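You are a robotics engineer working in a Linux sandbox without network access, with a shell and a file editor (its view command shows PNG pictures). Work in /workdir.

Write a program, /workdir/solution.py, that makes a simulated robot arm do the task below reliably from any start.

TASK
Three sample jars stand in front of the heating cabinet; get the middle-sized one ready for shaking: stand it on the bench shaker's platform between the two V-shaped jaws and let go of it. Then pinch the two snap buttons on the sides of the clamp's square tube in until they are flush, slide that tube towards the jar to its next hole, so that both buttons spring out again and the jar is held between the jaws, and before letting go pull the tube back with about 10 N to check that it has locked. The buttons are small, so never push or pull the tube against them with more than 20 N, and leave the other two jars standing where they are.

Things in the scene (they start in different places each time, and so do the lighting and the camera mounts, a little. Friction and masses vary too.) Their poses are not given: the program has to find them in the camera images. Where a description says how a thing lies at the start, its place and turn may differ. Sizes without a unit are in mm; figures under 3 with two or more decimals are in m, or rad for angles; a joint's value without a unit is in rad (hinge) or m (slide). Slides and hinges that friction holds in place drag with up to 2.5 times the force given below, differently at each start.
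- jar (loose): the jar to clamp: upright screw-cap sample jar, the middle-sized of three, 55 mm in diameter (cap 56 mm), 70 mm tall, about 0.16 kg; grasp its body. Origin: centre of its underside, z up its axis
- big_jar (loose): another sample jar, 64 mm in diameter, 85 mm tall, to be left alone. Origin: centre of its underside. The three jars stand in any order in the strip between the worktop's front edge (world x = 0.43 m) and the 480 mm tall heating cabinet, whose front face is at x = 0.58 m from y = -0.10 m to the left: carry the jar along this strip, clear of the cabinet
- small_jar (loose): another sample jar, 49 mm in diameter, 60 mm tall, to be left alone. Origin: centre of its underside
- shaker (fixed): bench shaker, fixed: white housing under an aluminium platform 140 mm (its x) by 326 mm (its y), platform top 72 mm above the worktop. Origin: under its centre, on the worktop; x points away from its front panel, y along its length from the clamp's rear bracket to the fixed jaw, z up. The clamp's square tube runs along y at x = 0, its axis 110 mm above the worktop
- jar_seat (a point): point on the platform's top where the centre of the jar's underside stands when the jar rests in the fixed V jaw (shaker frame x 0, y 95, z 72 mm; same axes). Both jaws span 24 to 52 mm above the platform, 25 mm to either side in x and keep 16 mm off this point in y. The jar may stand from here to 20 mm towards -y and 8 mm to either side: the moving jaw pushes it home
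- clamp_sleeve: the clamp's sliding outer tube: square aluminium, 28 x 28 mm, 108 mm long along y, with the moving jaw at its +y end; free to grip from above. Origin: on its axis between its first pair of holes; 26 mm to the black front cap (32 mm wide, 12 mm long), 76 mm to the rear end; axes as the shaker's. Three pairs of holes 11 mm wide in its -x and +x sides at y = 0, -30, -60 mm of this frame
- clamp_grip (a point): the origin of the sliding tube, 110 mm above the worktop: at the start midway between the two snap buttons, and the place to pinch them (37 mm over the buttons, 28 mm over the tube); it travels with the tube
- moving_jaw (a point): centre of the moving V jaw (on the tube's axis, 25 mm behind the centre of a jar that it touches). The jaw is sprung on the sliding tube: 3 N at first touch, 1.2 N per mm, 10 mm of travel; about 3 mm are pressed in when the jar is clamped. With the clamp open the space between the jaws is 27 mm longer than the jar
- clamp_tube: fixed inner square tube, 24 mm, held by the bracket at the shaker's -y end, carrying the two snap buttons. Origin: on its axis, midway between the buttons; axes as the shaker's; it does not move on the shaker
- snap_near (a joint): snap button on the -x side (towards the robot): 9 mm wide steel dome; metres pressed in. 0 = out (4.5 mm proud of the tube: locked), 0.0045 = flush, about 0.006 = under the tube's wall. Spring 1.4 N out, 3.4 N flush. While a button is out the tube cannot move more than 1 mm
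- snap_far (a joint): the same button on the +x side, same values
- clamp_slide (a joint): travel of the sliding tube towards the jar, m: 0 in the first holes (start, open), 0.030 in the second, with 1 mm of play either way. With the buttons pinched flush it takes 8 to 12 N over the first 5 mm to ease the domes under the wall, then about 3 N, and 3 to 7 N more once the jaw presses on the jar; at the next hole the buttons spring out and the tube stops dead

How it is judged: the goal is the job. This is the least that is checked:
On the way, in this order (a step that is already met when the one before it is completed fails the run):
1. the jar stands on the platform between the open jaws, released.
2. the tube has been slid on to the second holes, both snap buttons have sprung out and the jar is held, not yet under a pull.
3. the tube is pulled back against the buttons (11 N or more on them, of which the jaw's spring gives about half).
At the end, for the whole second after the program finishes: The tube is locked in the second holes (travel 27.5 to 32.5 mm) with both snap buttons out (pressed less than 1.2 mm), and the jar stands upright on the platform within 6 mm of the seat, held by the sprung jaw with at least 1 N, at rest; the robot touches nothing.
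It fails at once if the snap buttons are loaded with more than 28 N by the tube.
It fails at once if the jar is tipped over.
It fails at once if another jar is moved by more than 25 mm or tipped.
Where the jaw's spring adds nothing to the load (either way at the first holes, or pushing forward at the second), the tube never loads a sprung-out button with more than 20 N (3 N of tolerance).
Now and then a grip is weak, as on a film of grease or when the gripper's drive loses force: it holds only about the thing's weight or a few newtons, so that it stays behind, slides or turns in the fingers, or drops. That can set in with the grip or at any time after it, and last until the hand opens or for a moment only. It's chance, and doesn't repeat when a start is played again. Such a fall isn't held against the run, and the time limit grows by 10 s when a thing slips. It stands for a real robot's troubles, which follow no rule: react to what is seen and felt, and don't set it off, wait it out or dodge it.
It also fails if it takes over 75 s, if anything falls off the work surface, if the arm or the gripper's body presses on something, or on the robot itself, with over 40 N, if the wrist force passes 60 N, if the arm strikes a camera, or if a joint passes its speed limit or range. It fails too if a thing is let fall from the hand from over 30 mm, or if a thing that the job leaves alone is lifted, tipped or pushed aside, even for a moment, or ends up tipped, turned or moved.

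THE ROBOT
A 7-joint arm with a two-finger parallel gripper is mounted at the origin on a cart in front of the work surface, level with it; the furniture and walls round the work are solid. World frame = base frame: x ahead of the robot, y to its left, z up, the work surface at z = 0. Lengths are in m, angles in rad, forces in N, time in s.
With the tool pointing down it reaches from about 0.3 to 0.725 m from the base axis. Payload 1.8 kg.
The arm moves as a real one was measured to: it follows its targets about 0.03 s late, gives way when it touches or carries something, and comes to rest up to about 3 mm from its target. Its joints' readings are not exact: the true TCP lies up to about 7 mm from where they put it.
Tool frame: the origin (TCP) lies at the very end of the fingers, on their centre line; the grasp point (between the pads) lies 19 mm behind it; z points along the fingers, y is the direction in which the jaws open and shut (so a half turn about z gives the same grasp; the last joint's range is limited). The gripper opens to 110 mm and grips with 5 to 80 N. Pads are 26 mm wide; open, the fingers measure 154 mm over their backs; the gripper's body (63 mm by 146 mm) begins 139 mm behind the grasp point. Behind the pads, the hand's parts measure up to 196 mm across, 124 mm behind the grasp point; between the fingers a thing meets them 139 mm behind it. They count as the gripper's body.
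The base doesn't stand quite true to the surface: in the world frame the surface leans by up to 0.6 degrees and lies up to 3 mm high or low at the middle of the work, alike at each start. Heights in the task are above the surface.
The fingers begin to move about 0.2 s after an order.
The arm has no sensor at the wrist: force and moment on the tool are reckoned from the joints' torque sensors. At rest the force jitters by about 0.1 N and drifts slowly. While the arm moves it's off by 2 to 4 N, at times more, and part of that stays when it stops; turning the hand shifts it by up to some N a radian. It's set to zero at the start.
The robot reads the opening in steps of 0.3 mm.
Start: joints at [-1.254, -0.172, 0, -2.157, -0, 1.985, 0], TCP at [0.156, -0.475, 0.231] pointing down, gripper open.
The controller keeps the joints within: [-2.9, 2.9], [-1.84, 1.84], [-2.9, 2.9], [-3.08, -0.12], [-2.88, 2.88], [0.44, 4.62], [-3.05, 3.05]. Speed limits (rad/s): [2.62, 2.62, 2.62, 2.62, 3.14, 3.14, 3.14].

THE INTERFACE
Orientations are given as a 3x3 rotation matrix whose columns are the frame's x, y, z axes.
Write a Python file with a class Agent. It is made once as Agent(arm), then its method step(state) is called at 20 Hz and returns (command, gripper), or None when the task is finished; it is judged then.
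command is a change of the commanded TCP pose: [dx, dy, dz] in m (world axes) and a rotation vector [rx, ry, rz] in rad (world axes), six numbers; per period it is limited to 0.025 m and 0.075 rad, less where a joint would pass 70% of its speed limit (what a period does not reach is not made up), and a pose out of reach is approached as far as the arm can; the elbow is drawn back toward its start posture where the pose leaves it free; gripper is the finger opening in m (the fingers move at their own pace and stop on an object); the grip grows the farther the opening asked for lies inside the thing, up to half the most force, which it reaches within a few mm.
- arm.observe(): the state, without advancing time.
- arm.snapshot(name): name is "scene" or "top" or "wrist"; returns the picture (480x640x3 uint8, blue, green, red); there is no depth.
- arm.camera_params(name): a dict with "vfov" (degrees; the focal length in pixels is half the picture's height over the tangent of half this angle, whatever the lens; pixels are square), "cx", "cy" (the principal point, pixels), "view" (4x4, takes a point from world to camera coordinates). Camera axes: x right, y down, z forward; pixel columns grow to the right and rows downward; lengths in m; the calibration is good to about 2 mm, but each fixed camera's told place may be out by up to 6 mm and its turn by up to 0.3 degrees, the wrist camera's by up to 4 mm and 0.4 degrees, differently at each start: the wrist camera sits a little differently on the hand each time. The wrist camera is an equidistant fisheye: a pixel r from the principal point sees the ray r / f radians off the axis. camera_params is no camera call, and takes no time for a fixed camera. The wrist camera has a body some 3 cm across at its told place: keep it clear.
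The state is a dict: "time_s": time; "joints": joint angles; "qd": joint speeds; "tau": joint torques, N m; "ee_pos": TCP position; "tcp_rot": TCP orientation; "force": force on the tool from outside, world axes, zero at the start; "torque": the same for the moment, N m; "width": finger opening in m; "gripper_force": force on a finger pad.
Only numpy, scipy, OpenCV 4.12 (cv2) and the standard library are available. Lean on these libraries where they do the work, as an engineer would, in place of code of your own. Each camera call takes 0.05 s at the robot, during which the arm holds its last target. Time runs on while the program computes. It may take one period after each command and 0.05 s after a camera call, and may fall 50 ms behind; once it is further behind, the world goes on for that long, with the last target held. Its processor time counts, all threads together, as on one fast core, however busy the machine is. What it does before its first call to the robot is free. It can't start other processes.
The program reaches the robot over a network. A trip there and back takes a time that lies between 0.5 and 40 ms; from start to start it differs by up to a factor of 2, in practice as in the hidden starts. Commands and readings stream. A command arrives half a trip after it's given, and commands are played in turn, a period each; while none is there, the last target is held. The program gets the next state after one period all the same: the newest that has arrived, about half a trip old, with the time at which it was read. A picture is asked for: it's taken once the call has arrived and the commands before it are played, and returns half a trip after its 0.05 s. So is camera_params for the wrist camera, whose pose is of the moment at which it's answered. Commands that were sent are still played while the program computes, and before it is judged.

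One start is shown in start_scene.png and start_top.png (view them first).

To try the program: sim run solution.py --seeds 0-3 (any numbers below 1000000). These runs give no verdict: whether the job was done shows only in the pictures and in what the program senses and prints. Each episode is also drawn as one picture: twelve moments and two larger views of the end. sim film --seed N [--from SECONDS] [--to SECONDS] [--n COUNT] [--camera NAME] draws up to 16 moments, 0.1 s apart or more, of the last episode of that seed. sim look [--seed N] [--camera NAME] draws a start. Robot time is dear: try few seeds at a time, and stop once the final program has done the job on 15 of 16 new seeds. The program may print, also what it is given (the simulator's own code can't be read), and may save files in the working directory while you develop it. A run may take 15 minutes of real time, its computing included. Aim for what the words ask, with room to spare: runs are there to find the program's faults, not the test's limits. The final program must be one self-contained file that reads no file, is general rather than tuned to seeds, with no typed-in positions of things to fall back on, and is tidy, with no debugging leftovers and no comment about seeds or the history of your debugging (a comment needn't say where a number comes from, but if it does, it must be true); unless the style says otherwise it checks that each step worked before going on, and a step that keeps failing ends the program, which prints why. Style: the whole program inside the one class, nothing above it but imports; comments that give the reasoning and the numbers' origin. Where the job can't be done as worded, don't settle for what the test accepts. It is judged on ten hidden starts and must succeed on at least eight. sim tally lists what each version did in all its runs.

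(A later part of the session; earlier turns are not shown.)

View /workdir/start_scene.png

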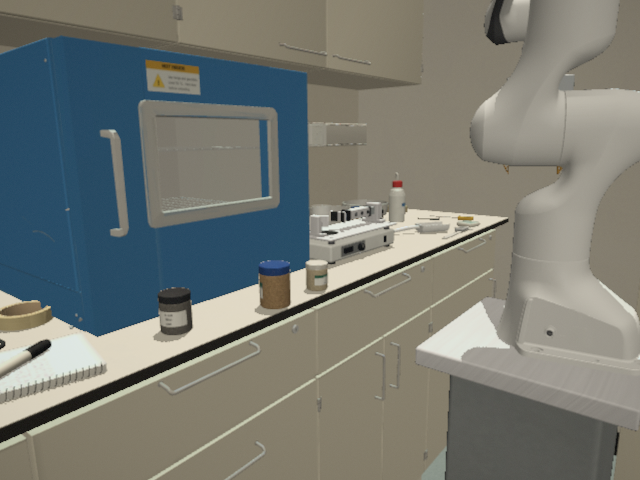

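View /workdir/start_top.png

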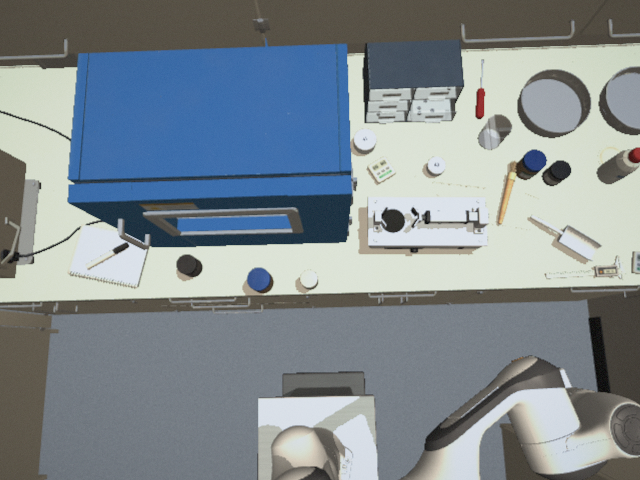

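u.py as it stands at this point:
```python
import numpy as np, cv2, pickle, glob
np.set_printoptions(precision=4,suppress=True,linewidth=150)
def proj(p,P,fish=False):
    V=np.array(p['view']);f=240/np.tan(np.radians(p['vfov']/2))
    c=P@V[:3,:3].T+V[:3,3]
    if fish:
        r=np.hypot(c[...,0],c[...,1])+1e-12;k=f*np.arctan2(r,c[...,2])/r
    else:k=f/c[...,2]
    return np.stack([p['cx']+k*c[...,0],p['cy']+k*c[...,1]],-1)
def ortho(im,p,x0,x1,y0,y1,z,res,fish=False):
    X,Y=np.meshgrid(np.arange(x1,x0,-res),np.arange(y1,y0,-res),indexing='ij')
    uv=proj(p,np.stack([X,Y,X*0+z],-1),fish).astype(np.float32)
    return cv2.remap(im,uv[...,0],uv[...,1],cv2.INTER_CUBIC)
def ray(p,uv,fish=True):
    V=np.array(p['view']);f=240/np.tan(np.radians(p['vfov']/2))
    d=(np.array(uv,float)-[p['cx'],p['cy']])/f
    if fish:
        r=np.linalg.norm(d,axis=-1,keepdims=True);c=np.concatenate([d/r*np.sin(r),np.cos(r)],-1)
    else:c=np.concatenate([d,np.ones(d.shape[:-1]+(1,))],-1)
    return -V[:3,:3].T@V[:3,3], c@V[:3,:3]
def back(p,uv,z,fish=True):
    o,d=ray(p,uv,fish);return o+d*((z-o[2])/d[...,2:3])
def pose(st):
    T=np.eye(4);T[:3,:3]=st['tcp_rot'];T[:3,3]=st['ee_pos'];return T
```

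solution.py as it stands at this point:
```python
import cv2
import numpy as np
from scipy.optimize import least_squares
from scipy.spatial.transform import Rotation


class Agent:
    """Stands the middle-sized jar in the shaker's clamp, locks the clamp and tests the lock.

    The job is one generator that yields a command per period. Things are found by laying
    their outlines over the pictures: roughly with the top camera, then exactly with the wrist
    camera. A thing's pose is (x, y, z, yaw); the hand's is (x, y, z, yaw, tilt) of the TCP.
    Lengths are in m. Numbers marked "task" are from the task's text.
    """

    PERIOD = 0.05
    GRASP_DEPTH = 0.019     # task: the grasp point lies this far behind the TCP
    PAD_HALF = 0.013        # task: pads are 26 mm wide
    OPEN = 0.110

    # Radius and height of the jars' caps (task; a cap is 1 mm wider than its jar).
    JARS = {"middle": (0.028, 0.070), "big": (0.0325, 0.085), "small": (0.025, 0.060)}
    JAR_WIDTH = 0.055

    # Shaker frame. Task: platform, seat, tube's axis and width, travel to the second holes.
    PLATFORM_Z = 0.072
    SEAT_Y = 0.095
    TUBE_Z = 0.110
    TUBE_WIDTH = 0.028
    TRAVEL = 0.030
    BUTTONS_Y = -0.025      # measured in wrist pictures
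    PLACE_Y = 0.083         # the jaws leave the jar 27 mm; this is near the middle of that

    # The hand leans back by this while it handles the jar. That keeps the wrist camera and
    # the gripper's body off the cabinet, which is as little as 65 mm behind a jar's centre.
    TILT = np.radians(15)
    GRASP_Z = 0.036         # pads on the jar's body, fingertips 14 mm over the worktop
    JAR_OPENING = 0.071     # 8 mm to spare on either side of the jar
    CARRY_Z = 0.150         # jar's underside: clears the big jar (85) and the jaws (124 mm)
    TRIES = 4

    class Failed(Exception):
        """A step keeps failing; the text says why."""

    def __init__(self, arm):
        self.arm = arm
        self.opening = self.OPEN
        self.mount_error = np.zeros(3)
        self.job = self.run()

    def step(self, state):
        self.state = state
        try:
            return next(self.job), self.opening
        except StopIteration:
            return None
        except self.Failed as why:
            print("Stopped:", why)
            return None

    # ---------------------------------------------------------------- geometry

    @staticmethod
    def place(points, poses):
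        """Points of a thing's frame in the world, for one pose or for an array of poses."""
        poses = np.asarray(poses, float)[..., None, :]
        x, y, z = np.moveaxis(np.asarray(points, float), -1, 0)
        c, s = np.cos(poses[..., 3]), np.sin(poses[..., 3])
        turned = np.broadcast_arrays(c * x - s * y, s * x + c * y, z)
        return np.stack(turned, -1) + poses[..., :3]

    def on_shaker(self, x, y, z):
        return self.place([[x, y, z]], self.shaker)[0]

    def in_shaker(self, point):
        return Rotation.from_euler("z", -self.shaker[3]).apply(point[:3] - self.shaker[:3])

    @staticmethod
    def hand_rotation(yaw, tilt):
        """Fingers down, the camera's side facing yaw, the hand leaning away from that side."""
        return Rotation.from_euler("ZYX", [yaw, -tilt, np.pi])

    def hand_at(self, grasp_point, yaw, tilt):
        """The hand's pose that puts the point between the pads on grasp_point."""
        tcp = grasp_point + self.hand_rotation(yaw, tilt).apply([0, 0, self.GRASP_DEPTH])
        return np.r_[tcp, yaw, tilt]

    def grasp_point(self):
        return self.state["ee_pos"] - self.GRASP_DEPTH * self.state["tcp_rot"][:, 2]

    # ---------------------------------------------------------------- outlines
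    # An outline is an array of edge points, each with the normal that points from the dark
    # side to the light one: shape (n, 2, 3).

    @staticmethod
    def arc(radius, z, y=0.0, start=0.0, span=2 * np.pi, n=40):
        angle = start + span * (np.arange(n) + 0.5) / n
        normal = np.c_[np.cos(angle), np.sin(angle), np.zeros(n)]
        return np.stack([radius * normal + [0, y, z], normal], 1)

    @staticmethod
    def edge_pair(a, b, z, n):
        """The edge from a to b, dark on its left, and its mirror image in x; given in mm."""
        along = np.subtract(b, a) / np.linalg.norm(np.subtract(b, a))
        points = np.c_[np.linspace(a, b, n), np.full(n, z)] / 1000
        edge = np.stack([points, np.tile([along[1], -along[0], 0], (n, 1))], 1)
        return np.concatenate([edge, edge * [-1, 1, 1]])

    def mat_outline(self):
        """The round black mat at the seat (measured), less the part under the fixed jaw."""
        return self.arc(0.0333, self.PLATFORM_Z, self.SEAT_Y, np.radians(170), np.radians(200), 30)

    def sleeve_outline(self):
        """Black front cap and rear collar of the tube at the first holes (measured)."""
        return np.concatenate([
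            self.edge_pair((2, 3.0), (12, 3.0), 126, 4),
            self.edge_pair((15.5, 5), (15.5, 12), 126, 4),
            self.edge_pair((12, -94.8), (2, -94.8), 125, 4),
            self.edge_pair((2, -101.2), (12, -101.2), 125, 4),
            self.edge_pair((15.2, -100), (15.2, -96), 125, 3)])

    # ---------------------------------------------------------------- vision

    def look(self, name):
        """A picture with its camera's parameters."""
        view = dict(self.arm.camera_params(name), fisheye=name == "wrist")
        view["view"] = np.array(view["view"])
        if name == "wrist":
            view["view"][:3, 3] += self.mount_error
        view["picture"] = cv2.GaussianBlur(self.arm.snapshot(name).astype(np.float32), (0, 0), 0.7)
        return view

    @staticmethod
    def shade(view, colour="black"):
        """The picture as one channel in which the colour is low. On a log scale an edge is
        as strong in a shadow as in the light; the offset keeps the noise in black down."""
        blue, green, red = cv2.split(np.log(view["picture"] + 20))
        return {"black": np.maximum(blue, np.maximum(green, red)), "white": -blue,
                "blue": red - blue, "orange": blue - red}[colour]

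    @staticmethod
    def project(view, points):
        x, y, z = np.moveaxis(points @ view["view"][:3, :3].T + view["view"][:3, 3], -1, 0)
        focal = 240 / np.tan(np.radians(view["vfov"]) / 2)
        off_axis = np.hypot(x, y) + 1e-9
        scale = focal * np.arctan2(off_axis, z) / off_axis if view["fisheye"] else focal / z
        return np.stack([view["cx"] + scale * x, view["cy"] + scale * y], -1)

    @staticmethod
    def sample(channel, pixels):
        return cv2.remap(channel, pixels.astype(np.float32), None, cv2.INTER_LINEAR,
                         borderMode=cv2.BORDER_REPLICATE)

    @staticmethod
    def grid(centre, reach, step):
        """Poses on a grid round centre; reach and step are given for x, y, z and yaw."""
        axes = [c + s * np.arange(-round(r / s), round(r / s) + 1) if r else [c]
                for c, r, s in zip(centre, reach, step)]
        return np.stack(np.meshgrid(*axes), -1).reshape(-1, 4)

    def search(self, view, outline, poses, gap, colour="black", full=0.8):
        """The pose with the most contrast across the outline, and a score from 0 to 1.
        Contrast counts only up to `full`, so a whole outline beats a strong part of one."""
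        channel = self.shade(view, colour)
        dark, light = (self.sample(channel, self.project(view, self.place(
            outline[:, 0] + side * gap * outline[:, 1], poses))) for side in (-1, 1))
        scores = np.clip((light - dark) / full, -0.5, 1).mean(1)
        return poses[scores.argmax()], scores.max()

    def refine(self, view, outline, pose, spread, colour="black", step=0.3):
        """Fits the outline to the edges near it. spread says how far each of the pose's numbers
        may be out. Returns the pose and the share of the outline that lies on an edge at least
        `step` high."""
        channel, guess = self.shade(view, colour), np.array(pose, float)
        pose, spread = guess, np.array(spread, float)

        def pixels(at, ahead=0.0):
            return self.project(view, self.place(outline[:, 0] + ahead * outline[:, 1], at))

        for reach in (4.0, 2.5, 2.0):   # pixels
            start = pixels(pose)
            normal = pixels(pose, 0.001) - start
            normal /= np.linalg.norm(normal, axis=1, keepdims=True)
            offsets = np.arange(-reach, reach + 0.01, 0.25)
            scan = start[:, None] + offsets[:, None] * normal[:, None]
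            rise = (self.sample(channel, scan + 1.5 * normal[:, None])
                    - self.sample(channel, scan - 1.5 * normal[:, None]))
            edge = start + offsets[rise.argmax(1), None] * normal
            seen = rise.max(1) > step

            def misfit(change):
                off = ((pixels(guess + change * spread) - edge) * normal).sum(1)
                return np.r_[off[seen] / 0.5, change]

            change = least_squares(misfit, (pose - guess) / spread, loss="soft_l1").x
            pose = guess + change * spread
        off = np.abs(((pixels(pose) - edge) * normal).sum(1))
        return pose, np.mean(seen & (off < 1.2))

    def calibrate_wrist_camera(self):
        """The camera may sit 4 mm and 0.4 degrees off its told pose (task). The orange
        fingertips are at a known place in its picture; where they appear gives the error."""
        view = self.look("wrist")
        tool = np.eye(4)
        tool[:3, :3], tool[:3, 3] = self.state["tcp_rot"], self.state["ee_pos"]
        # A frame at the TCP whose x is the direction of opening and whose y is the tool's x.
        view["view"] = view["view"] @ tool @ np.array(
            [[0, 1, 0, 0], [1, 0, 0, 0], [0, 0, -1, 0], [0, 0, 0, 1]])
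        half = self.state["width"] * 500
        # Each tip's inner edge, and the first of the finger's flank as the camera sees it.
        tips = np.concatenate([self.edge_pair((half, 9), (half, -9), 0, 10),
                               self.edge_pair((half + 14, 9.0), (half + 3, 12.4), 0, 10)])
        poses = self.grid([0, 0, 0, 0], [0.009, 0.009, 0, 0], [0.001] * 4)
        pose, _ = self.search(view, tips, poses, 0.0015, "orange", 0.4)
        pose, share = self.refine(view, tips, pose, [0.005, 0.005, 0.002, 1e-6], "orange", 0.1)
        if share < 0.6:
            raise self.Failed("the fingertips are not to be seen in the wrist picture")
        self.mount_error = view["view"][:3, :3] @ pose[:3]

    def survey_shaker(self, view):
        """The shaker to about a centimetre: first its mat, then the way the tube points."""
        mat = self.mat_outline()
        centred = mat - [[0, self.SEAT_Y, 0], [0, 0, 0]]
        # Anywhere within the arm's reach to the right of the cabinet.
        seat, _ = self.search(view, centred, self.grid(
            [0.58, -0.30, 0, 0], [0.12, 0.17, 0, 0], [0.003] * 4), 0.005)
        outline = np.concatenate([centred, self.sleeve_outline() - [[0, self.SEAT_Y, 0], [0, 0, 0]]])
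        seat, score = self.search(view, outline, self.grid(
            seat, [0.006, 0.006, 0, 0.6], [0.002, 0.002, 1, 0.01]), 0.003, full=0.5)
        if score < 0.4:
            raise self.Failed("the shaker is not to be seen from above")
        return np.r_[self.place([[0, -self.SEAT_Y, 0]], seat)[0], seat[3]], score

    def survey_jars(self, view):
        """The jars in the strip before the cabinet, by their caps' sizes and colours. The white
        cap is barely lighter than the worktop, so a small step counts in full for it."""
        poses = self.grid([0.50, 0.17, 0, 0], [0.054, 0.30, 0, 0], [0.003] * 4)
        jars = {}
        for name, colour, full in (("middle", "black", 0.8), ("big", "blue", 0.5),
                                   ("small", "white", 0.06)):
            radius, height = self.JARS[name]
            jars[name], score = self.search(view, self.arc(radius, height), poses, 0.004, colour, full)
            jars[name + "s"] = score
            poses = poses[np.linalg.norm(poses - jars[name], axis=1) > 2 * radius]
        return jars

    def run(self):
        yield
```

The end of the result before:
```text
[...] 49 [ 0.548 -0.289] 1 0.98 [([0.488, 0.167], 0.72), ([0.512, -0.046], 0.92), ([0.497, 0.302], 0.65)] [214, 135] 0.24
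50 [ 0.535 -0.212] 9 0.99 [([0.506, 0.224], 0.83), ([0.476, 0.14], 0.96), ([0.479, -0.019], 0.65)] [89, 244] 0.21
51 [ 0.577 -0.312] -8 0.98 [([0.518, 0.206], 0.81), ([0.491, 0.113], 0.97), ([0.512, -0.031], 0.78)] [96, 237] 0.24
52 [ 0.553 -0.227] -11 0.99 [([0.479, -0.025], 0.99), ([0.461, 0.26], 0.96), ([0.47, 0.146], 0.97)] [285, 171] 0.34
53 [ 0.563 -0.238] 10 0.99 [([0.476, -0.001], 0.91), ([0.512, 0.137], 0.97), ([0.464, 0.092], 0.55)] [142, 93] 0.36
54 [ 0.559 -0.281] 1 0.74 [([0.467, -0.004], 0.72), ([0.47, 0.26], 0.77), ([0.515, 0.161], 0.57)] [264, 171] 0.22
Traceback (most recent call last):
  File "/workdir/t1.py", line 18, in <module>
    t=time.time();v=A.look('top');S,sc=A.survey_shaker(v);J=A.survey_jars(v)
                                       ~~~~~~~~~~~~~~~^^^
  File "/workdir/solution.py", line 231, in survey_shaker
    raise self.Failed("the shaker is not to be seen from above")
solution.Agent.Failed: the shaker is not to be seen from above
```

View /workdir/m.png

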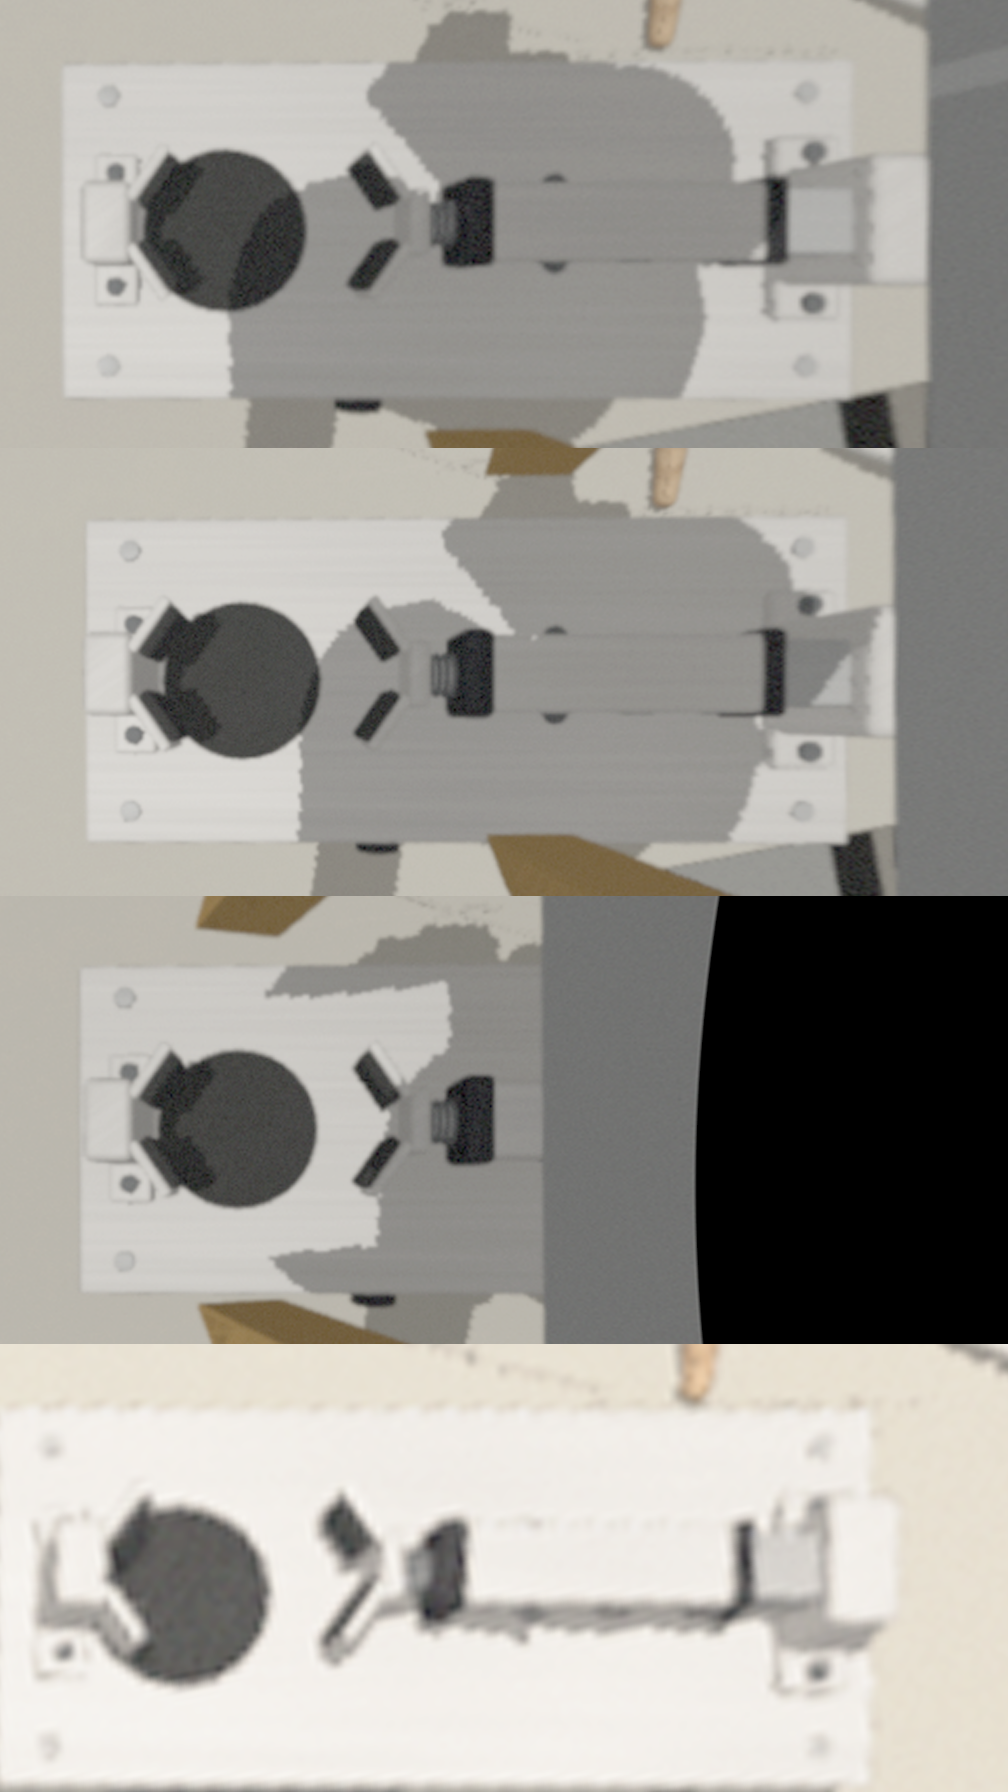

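```bash
cd /workdir; python3 -c "
from u import *
im=[cv2.resize(cv2.imread(f'd/top_{s}.png')[235:305,165:365],None,fx=3,fy=3,interpolation=cv2.INTER_NEAREST) for s in (5,8,12,22,24,32,40,43,45,53,54,55,15,36,42,27,16,37)]
cv2.imwrite('m.png',np.vstack([np.hstack(im[i:i+3]) for i in range(0,18,3)]))
"
```

View /workdir/m.png

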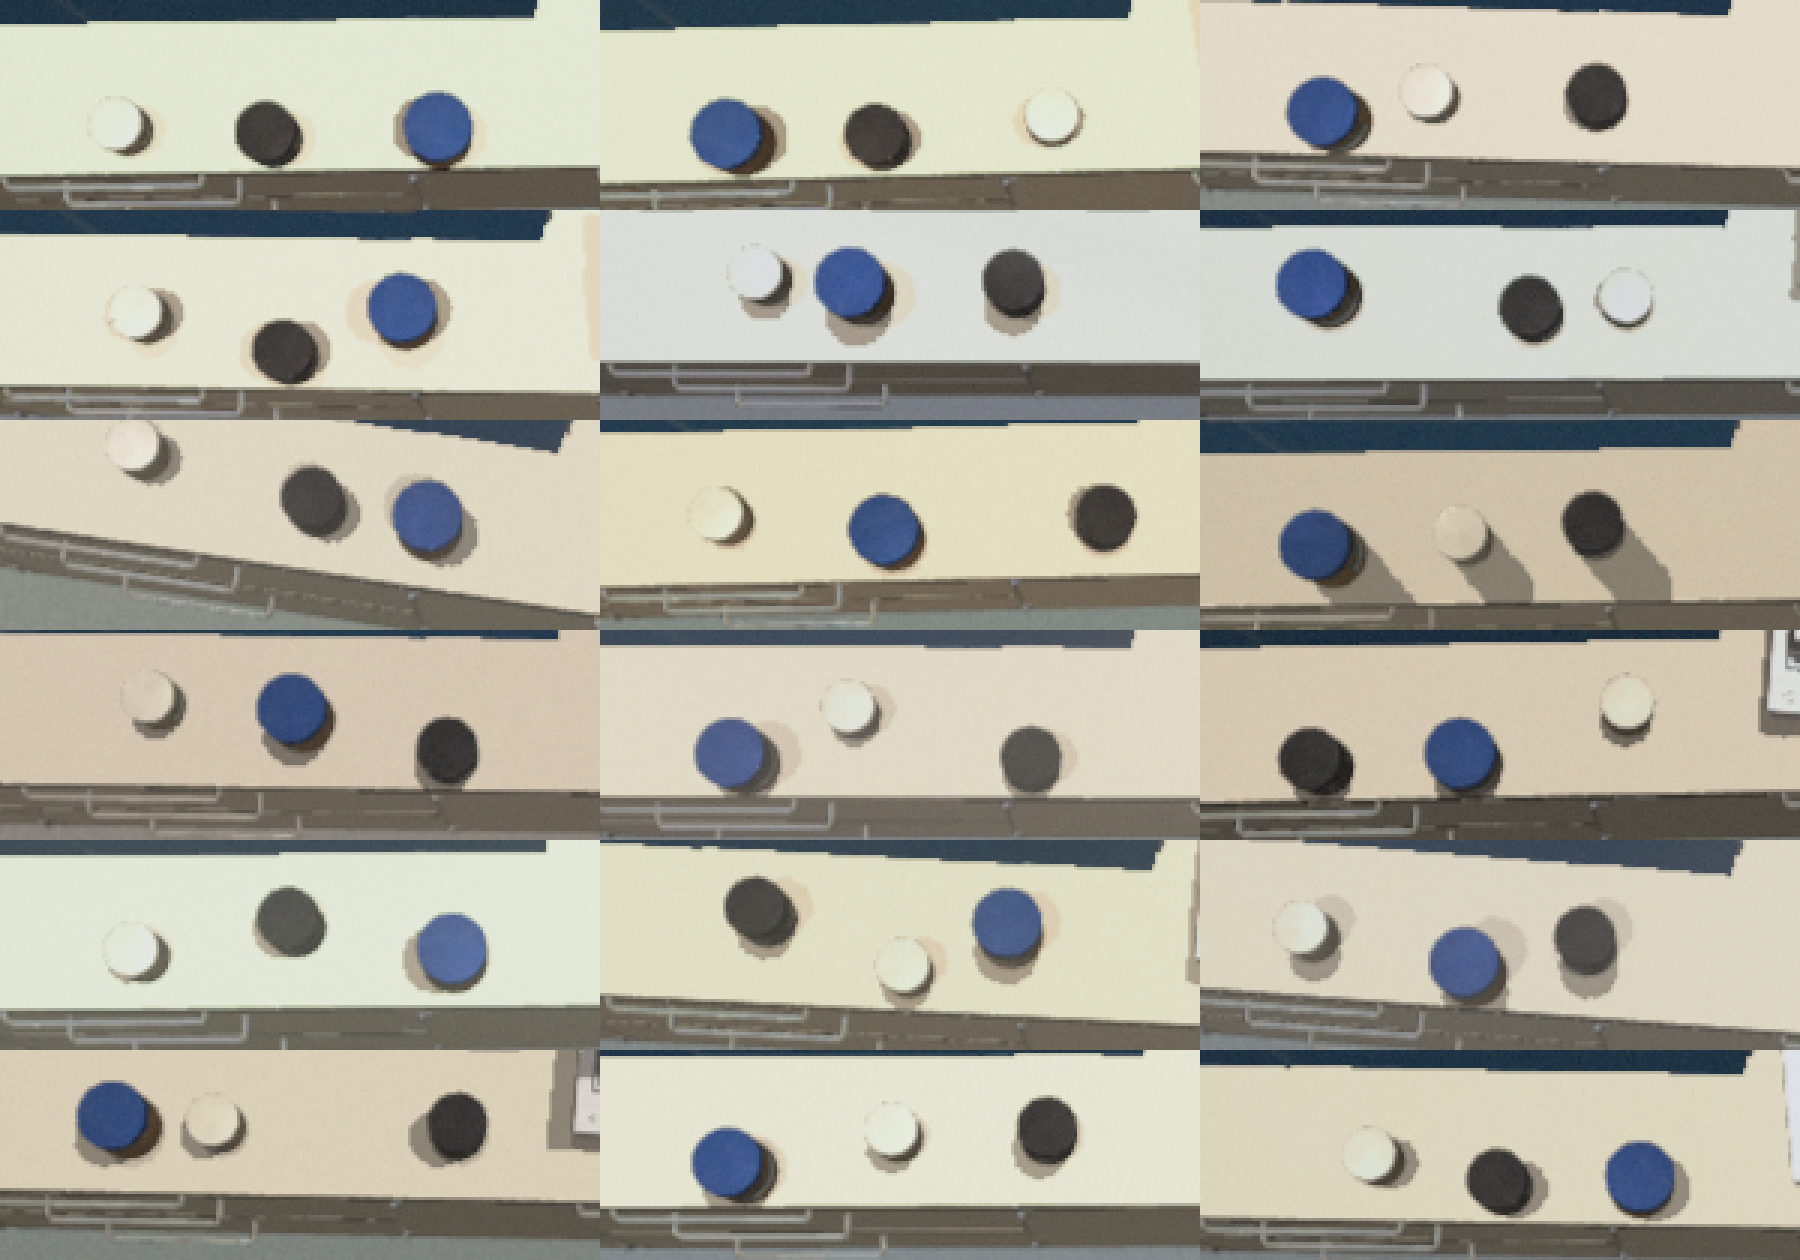

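```bash
cd /workdir; python3 - <<'E'
s=open('solution.py').read()
a=s.index('    def search(');b=s.index('    def refine(')
s=s[:a]+'''    def edge_pixels(self, view, outline, poses):
        """Where the outline's points fall in the picture, and their unit normals there."""
        points, ahead = (self.project(view, self.place(outline[:, 0] + d * outline[:, 1], poses))
                         for d in (0.0, 0.001))
        return points, (ahead - points) / np.linalg.norm(ahead - points, axis=-1, keepdims=True)

    def search(self, view, outline, poses, blur, colour="black", full=0.7):
        """The pose at which the picture's gradients agree best with the outline's normals, and
        the score (1 at best). A step counts only up to the height `full`, so a whole outline
        beats a strong part of one. blur (pixels) must bridge the spacing of the poses."""
        channel = cv2.GaussianBlur(self.shade(view, colour), (0, 0), blur)
        steps = np.dstack(np.gradient(channel)[::-1]) * np.float32(np.hypot(blur, 1) * 2.5)
        steps /= np.maximum(np.linalg.norm(steps, axis=2, keepdims=True), full)
        points, normals = self.edge_pixels(view, outline, poses)
        scores = (self.sample(steps, points) * normals).sum(2).mean(1)
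        return poses[scores.argmax()], scores.max()

'''+s[b:]
s=s.replace('''        def pixels(at, ahead=0.0):
            return self.project(view, self.place(outline[:, 0] + ahead * outline[:, 1], at))

        for reach in (4.0, 2.5, 2.0):   # pixels
            start = pixels(pose)
            normal = pixels(pose, 0.001) - start
            normal /= np.linalg.norm(normal, axis=1, keepdims=True)
''','''        def pixels(at):
            return self.project(view, self.place(outline[:, 0], at))

        for reach in (4.0, 2.5, 2.0):   # pixels
            start, normal = self.edge_pixels(view, outline, pose)
''')
s=s.replace('poses, 0.0015, "orange"','poses, 1.5, "orange"').replace('[0.003] * 4), 0.005)','[0.003] * 4), 1.0)').replace('0.003, full=0.5)','0.5, full=0.5)')
s=s.replace('''self.arc(radius, height), poses, 0.004, colour, full)''','''self.arc(radius-(.002 if name=='small' else 0), height), poses, 0.3, colour, full)''').replace('"white", 0.06','"white", 0.05').replace('[0.054, 0.30, 0, 0], [0.003] * 4','[0.05, 0.28, 0, 0], [0.002] * 4').replace('[0.50, 0.17, 0, 0]','[0.50, 0.16, 0, 0]')
open('solution.py','w').write(s)
E
cat > t1.py <<'E'
from u import *
import time
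from solution import Agent
log,p=pickle.load(open('d/p1.pkl','rb'))
class Arm:
    def camera_params(s,n): return s.cp
    def snapshot(s,n): return s.im
arm=Arm();A=Agent(arm)
sift=cv2.SIFT_create(contrastThreshold=0.02);mask=np.zeros((480,640),np.uint8);mask[60:320]=255
k0,d0=sift.detectAndCompute(p['0top'][0],mask);tiles=[]
for s in range(76):
    im=cv2.imread(f'd/top_{s}.png');k,d=sift.detectAndCompute(im,None)
    m=[a for a,b in cv2.BFMatcher().knnMatch(d0,d,k=2) if a.distance<.8*b.distance]
    M,inl=cv2.estimateAffinePartial2D(np.float32([k0[a.queryIdx].pt for a in m]),np.float32([k[a.trainIdx].pt for a in m]),ransacReprojThreshold=3)
    cp=dict(p['0top'][1]);c=M@[cp['cx'],cp['cy'],1];cp['cx'],cp['cy']=c;sc=np.hypot(*M[0,:2]);V=cp['view'].copy();V[:2]=M[:,:2]@V[:2];cp['view']=V
    arm.im=im;arm.cp=cp
    t=time.time();v=A.look('top');S,sc=A.survey_shaker(v);J=A.survey_jars(v)
    print(s,A.place([[0,.095,0]],S)[0,:2].round(3),round(np.degrees(S[3])),round(sc,2),[(J[k][:2].round(3).tolist(),round(float(J[k+'s']),2)) for k in A.JARS],[int(1000*np.linalg.norm(J[k]-J['middle'])) for k in ('big','small')],round(time.time()-t,2))
    im=im.copy()
    for P in [A.place(np.concatenate([A.mat_outline(),A.sleeve_outline()])[:,0],S)]+[A.place(A.arc(*A.JARS[k],n=12)[:,0],J[k]) for k in A.JARS]:
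        for q in A.project(v,P): im[int(round(q[1])),int(round(q[0]))]=(0,0,255)
    tiles.append(im[190:300,150:540])
cv2.imwrite('m.png',np.vstack([np.hstack(tiles[i:i+4]) for i in range(0,76,4)]))
E
python3 t1.py
```

```text
0 [ 0.566 -0.312] -11 0.94 [([0.496, 0.168], 0.81), ([0.5, -0.026], 0.9), ([0.486, 0.298], 0.88)] [194, 130] 0.8
1 [ 0.535 -0.265] 10 0.96 [([0.482, 0.028], 0.88), ([0.498, 0.286], 0.91), ([0.504, 0.132], 0.77)] [258, 106] 0.64
2 [ 0.602 -0.247] -10 0.94 [([0.49, 0.096], 0.85), ([0.474, 0.284], 0.89), ([0.516, 0.004], 0.86)] [188, 95] 0.47
3 [ 0.549 -0.214] 2 0.96 [([0.498, 0.266], 0.75), ([0.484, 0.122], 0.85), ([0.502, 0.024], 0.89)] [144, 242] 0.54
4 [ 0.577 -0.283] -10 0.93 [([0.476, -0.006], 0.94), ([0.508, 0.286], 0.88), ([0.5, 0.136], 0.87)] [293, 144] 0.51
5 [ 0.572 -0.259] -5 0.95 [([0.462, 0.152], 0.88), ([0.464, -0.002], 0.86), ([0.474, 0.292], 0.81)] [154, 140] 0.48
6 [ 0.518 -0.264] -3 0.93 [([0.482, 0.084], 0.77), ([0.464, 0.298], 0.83), ([0.482, -0.03], 0.94)] [214, 114] 0.68
7 [ 0.619 -0.217] -7 0.89 [([0.506, 0.23], 0.8), ([0.474, 0.12], 0.87), ([0.478, 0.016], 0.89)] [114, 215] 0.72
8 [ 0.548 -0.247] 7 0.96 [([0.46, 0.134], 0.87), ([0.464, 0.268], 0.89), ([0.476, -0.024], 0.9)] [134, 158] 0.68
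9 [ 0.527 -0.318] 6 0.96 [([0.49, 0.014], 0.88), ([0.464, 0.14], 0.85), ([0.472, 0.274], 0.88)] [128, 260] 0.65
10 [ 0.553 -0.318] -9 0.95 [([0.492, 0.106], 0.82), ([0.502, 0.308], 0.87), ([0.476, -0.016], 0.92)] [202, 123] 0.69
11 [ 0.586 -0.244] -11 0.94 [([0.508, 0.216], 0.78), ([0.504, 0.046], 0.89), ([0.5, 0.134], 0.88)] [170, 82] 0.7
12 [ 0.61  -0.256] -8 0.93 [([0.488, 0.026], 0.95), ([0.466, 0.27], 0.88), ([0.49, 0.182], 0.89)] [244, 156] 0.78
13 [ 0.532 -0.187] -6 0.94 [([0.49, 0.02], 0.89), ([0.492, 0.142], 0.77), ([0.468, 0.272], 0.87)] [122, 252] 0.51
14 [ 0.523 -0.299] 9 0.96 [([0.506, 0.198], 0.84), ([0.492, 0.302], 0.93), ([0.5, 0.026], 0.89)] [104, 172] 0.63
15 [ 0.604 -0.276] -10 0.89 [([0.502, 0.13], 0.66), ([0.476, -0.012], 0.74), ([0.48, 0.274], 0.86)] [144, 145] 0.62
16 [ 0.591 -0.231] -3 0.93 [([0.496, -0.002], 0.92), ([0.466, 0.286], 0.85), ([0.498, 0.14], 0.82)] [289, 142] 0.53
17 [ 0.542 -0.292] -3 0.92 [([0.464, 0.292], 0.69), ([0.466, -0.004], 0.79), ([0.49, 0.128], 0.91)] [296, 166] 0.54
18 [ 0.611 -0.241] -10 0.93 [([0.498, 0.296], 0.82), ([0.492, 0.0], 0.91), ([0.508, 0.148], 0.89)] [296, 148] 0.65
19 [ 0.59  -0.218] -10 0.93 [([0.486, 0.014], 0.92), ([0.51, 0.286], 0.84), ([0.478, 0.152], 0.78)] [273, 138] 0.69
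20 [ 0.56  -0.229] 0 0.78 [([0.506, 0.148], 0.71), ([0.482, 0.278], 0.94), ([0.496, -0.042], 0.8)] [132, 190] 0.72
21 [ 0.586 -0.234] -10 0.91 [([0.496, 0.252], 0.58), ([0.498, 0.106], 0.82), ([0.486, 0.0], 0.93)] [146, 252] 0.64
22 [ 0.533 -0.229] 3 0.96 [([0.462, 0.14], 0.89), ([0.502, 0.034], 0.88), ([0.5, 0.28], 0.85)] [113, 145] 0.84
23 [ 0.552 -0.28 ] -10 0.94 [([0.502, 0.242], 0.75), ([0.506, 0.026], 0.86), ([0.482, 0.162], 0.98)] [216, 82] 0.62
24 [ 0.542 -0.258] 0 0.96 [([0.5, 0.032], 0.89), ([0.498, 0.176], 0.86), ([0.512, 0.266], 0.82)] [144, 234] 0.66
25 [ 0.521 -0.299] -3 0.91 [([0.48, 0.14], 0.74), ([0.472, 0.286], 0.86), ([0.466, -0.012], 0.95)] [146, 152] 0.69
26 [ 0.563 -0.247] 5 0.95 [([0.484, 0.264], 0.69), ([0.484, 0.002], 0.83), ([0.49, 0.162], 0.85)] [262, 102] 0.72
27 [ 0.554 -0.214] -4 0.92 [([0.496, -0.038], 0.9), ([0.496, 0.274], 0.92), ([0.496, 0.186], 0.87)] [312, 224] 0.62
28 [ 0.599 -0.26 ] -11 0.91 [([0.506, 0.254], 0.76), ([0.492, 0.15], 0.9), ([0.462, -0.014], 0.93)] [104, 271] 0.62
29 [ 0.551 -0.19 ] -6 0.96 [([0.498, 0.316], 0.75), ([0.466, -0.012], 0.85), ([0.464, 0.132], 0.81)] [329, 187] 0.47
30 [ 0.575 -0.207] 2 0.92 [([0.498, -0.012], 0.79), ([0.472, 0.142], 0.87), ([0.476, 0.304], 0.87)] [156, 316] 0.51
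31 [ 0.6   -0.244] -1 0.88 [([0.488, 0.22], 0.72), ([0.498, 0.12], 0.9), ([0.492, -0.024], 0.96)] [100, 244] 0.5
32 [ 0.566 -0.239] -4 0.95 [([0.492, 0.08], 0.95), ([0.514, 0.276], 0.87), ([0.504, -0.006], 0.88)] [197, 86] 0.88
33 [ 0.589 -0.196] -7 0.92 [([0.508, 0.31], 0.8), ([0.47, 0.144], 0.88), ([0.49, 0.016], 0.82)] [170, 294] 0.6
34 [ 0.511 -0.21 ] 3 0.92 [([0.484, 0.15], 0.66), ([0.472, 0.012], 0.79), ([0.48, 0.27], 0.89)] [138, 120] 0.55
35 [ 0.562 -0.271] 10 0.94 [([0.464, -0.016], 0.75), ([0.508, 0.148], 0.79), ([0.516, 0.25], 0.84)] [169, 271] 0.6
36 [ 0.553 -0.207] -2 0.93 [([0.512, 0.264], 0.71), ([0.508, 0.034], 0.81), ([0.468, 0.128], 0.88)] [230, 142] 0.46
37 [ 0.542 -0.201] 5 0.96 [([0.464, 0.124], 0.88), ([0.47, -0.002], 0.89), ([0.49, 0.246], 0.88)] [126, 124] 0.45
38 [ 0.523 -0.231] 3 0.93 [([0.488, 0.016], 0.8), ([0.49, 0.29], 0.85), ([0.494, 0.106], 0.91)] [274, 90] 1.05
39 [ 0.565 -0.28 ] -5 0.96 [([0.518, 0.178], 0.78), ([0.47, 0.27], 0.8), ([0.48, 0.036], 0.88)] [103, 146] 1.59
40 [ 0.584 -0.257] -11 0.9 [([0.49, 0.126], 0.71), ([0.488, 0.02], 0.88), ([0.518, 0.296], 0.91)] [106, 172] 0.45
41 [ 0.55  -0.202] 7 0.85 [([0.518, 0.242], 0.78), ([0.516, -0.04], 0.8), ([0.5, 0.166], 0.89)] [282, 78] 1.59
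42 [ 0.56  -0.243] 4 0.92 [([0.496, 0.036], 0.71), ([0.466, 0.142], 0.83), ([0.492, 0.296], 0.91)] [110, 260] 0.77
43 [ 0.554 -0.244] 8 0.96 [([0.482, -0.062], 0.93), ([0.472, 0.136], 0.85), ([0.494, 0.29], 0.76)] [198, 352] 0.88
44 [ 0.551 -0.273] 10 0.95 [([0.518, 0.266], 0.75), ([0.48, 0.146], 0.86), ([0.482, 0.004], 0.88)] [125, 264] 0.63
45 [ 0.548 -0.283] 7 0.96 [([0.498, 0.032], 0.9), ([0.482, 0.278], 0.9), ([0.496, 0.154], 0.82)] [246, 122] 0.47
46 [ 0.592 -0.235] 2 0.95 [([0.5, -0.014], 0.9), ([0.512, 0.162], 0.87), ([0.488, 0.26], 0.93)] [176, 274] 0.52
47 [ 0.623 -0.202] -9 0.92 [([0.506, 0.008], 0.92), ([0.514, 0.26], 0.88), ([0.512, 0.166], 0.85)] [252, 158] 0.64
48 [ 0.535 -0.289] 4 0.95 [([0.502, 0.056], 0.89), ([0.496, 0.186], 0.89), ([0.486, 0.298], 0.84)] [130, 242] 0.66
49 [ 0.552 -0.294] 3 0.96 [([0.484, 0.17], 0.66), ([0.512, -0.046], 0.87), ([0.49, 0.306], 0.8)] [217, 136] 0.62
50 [ 0.535 -0.226] 10 0.96 [([0.504, 0.22], 0.84), ([0.472, 0.132], 0.88), ([0.476, -0.028], 0.88)] [93, 249] 0.76
51 [ 0.574 -0.295] -6 0.95 [([0.508, 0.224], 0.81), ([0.484, 0.128], 0.91), ([0.506, -0.014], 0.93)] [98, 238] 0.46
52 [ 0.551 -0.232] -11 0.95 [([0.48, -0.024], 0.94), ([0.466, 0.264], 0.91), ([0.474, 0.146], 0.98)] [288, 170] 0.58
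53 [ 0.55  -0.225] 9 0.95 [([0.462, 0.016], 0.89), ([0.496, 0.156], 0.9), ([0.512, 0.292], 0.69)] [144, 280] 0.51
54 [ 0.556 -0.288] 2 0.89 [([0.462, -0.004], 0.76), ([0.466, 0.268], 0.79), ([0.512, 0.164], 0.9)] [272, 175] 0.66
55 [ 0.56  -0.214] -6 0.94 [([0.46, 0.268], 0.7), ([0.462, 0.134], 0.91), ([0.51, -0.016], 0.93)] [134, 288] 0.57
56 [ 0.548 -0.281] 5 0.95 [([0.502, 0.116], 0.86), ([0.49, 0.254], 0.91), ([0.47, 0.01], 0.82)] [138, 110] 0.5
57 [ 0.614 -0.219] -4 0.95 [([0.492, -0.038], 0.93), ([0.47, 0.138], 0.9), ([0.51, 0.31], 0.8)] [177, 348] 0.52
58 [ 0.604 -0.222] -7 0.86 [([0.514, 0.106], 0.68), ([0.514, 0.24], 0.85), ([0.514, -0.03], 0.88)] [133, 136] 0.67
59 [ 0.557 -0.262] -3 0.96 [([0.484, -0.046], 0.9), ([0.466, 0.148], 0.87), ([0.466, 0.274], 0.86)] [194, 320] 0.51
60 [ 0.527 -0.235] 11 0.96 [([0.478, 0.228], 0.7), ([0.508, 0.012], 0.77), ([0.484, 0.128], 0.85)] [218, 100] 0.54
61 [ 0.545 -0.21 ] 5 0.96 [([0.478, -0.02], 0.94), ([0.468, 0.146], 0.86), ([0.486, 0.306], 0.85)] [166, 326] 0.55
62 [ 0.533 -0.201] -5 0.96 [([0.486, 0.03], 0.9), ([0.494, 0.302], 0.91), ([0.486, 0.168], 0.88)] [272, 138] 0.83
63 [ 0.575 -0.198] -1 0.89 [([0.508, 0.196], 0.66), ([0.502, -0.044], 0.83), ([0.466, 0.276], 0.81)] [240, 90] 0.69
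64 [ 0.555 -0.231] -5 0.94 [([0.514, 0.226], 0.81), ([0.48, 0.014], 0.83), ([0.476, 0.154], 0.83)] [214, 81] 0.84
65 [ 0.602 -0.235] -7 0.91 [([0.478, 0.308], 0.74), ([0.466, 0.122], 0.9), ([0.486, 0.0], 0.81)] [186, 308] 0.71
66 [ 0.614 -0.213] 2 0.92 [([0.504, 0.118], 0.89), ([0.47, 0.286], 0.85), ([0.498, 0.008], 0.93)] [171, 110] 0.83
67 [ 0.564 -0.292] -5 0.94 [([0.468, 0.152], 0.88), ([0.512, 0.286], 0.86), ([0.512, 0.018], 0.83)] [141, 141] 0.95
68 [ 0.548 -0.204] 2 0.93 [([0.474, 0.186], 0.73), ([0.492, 0.022], 0.81), ([0.484, 0.278], 0.91)] [164, 92] 0.72
69 [ 0.545 -0.241] 5 0.96 [([0.492, 0.318], 0.65), ([0.478, 0.016], 0.83), ([0.464, 0.148], 0.95)] [302, 172] 0.71
70 [ 0.529 -0.234] 11 0.95 [([0.488, 0.24], 0.68), ([0.502, 0.116], 0.87), ([0.49, 0.03], 0.94)] [124, 210] 0.76
71 [ 0.593 -0.243] 3 0.88 [([0.48, 0.108], 0.68), ([0.472, 0.288], 0.79), ([0.504, 0.022], 0.83)] [180, 89] 0.88
72 [ 0.605 -0.235] -9 0.89 [([0.512, 0.094], 0.67), ([0.508, 0.302], 0.89), ([0.488, 0.01], 0.92)] [208, 87] 0.76
73 [ 0.545 -0.308] 11 0.95 [([0.498, 0.302], 0.72), ([0.482, 0.142], 0.88), ([0.496, -0.008], 0.9)] [160, 310] 1.04
74 [ 0.584 -0.269] 4 0.95 [([0.476, -0.028], 0.91), ([0.514, 0.308], 0.94), ([0.524, 0.186], 0.94)] [338, 219] 0.72
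75 [ 0.593 -0.239] 3 0.93 [([0.516, 0.152], 0.75), ([0.462, 0.264], 0.9), ([0.52, -0.018], 0.93)] [124, 170] 0.94
```

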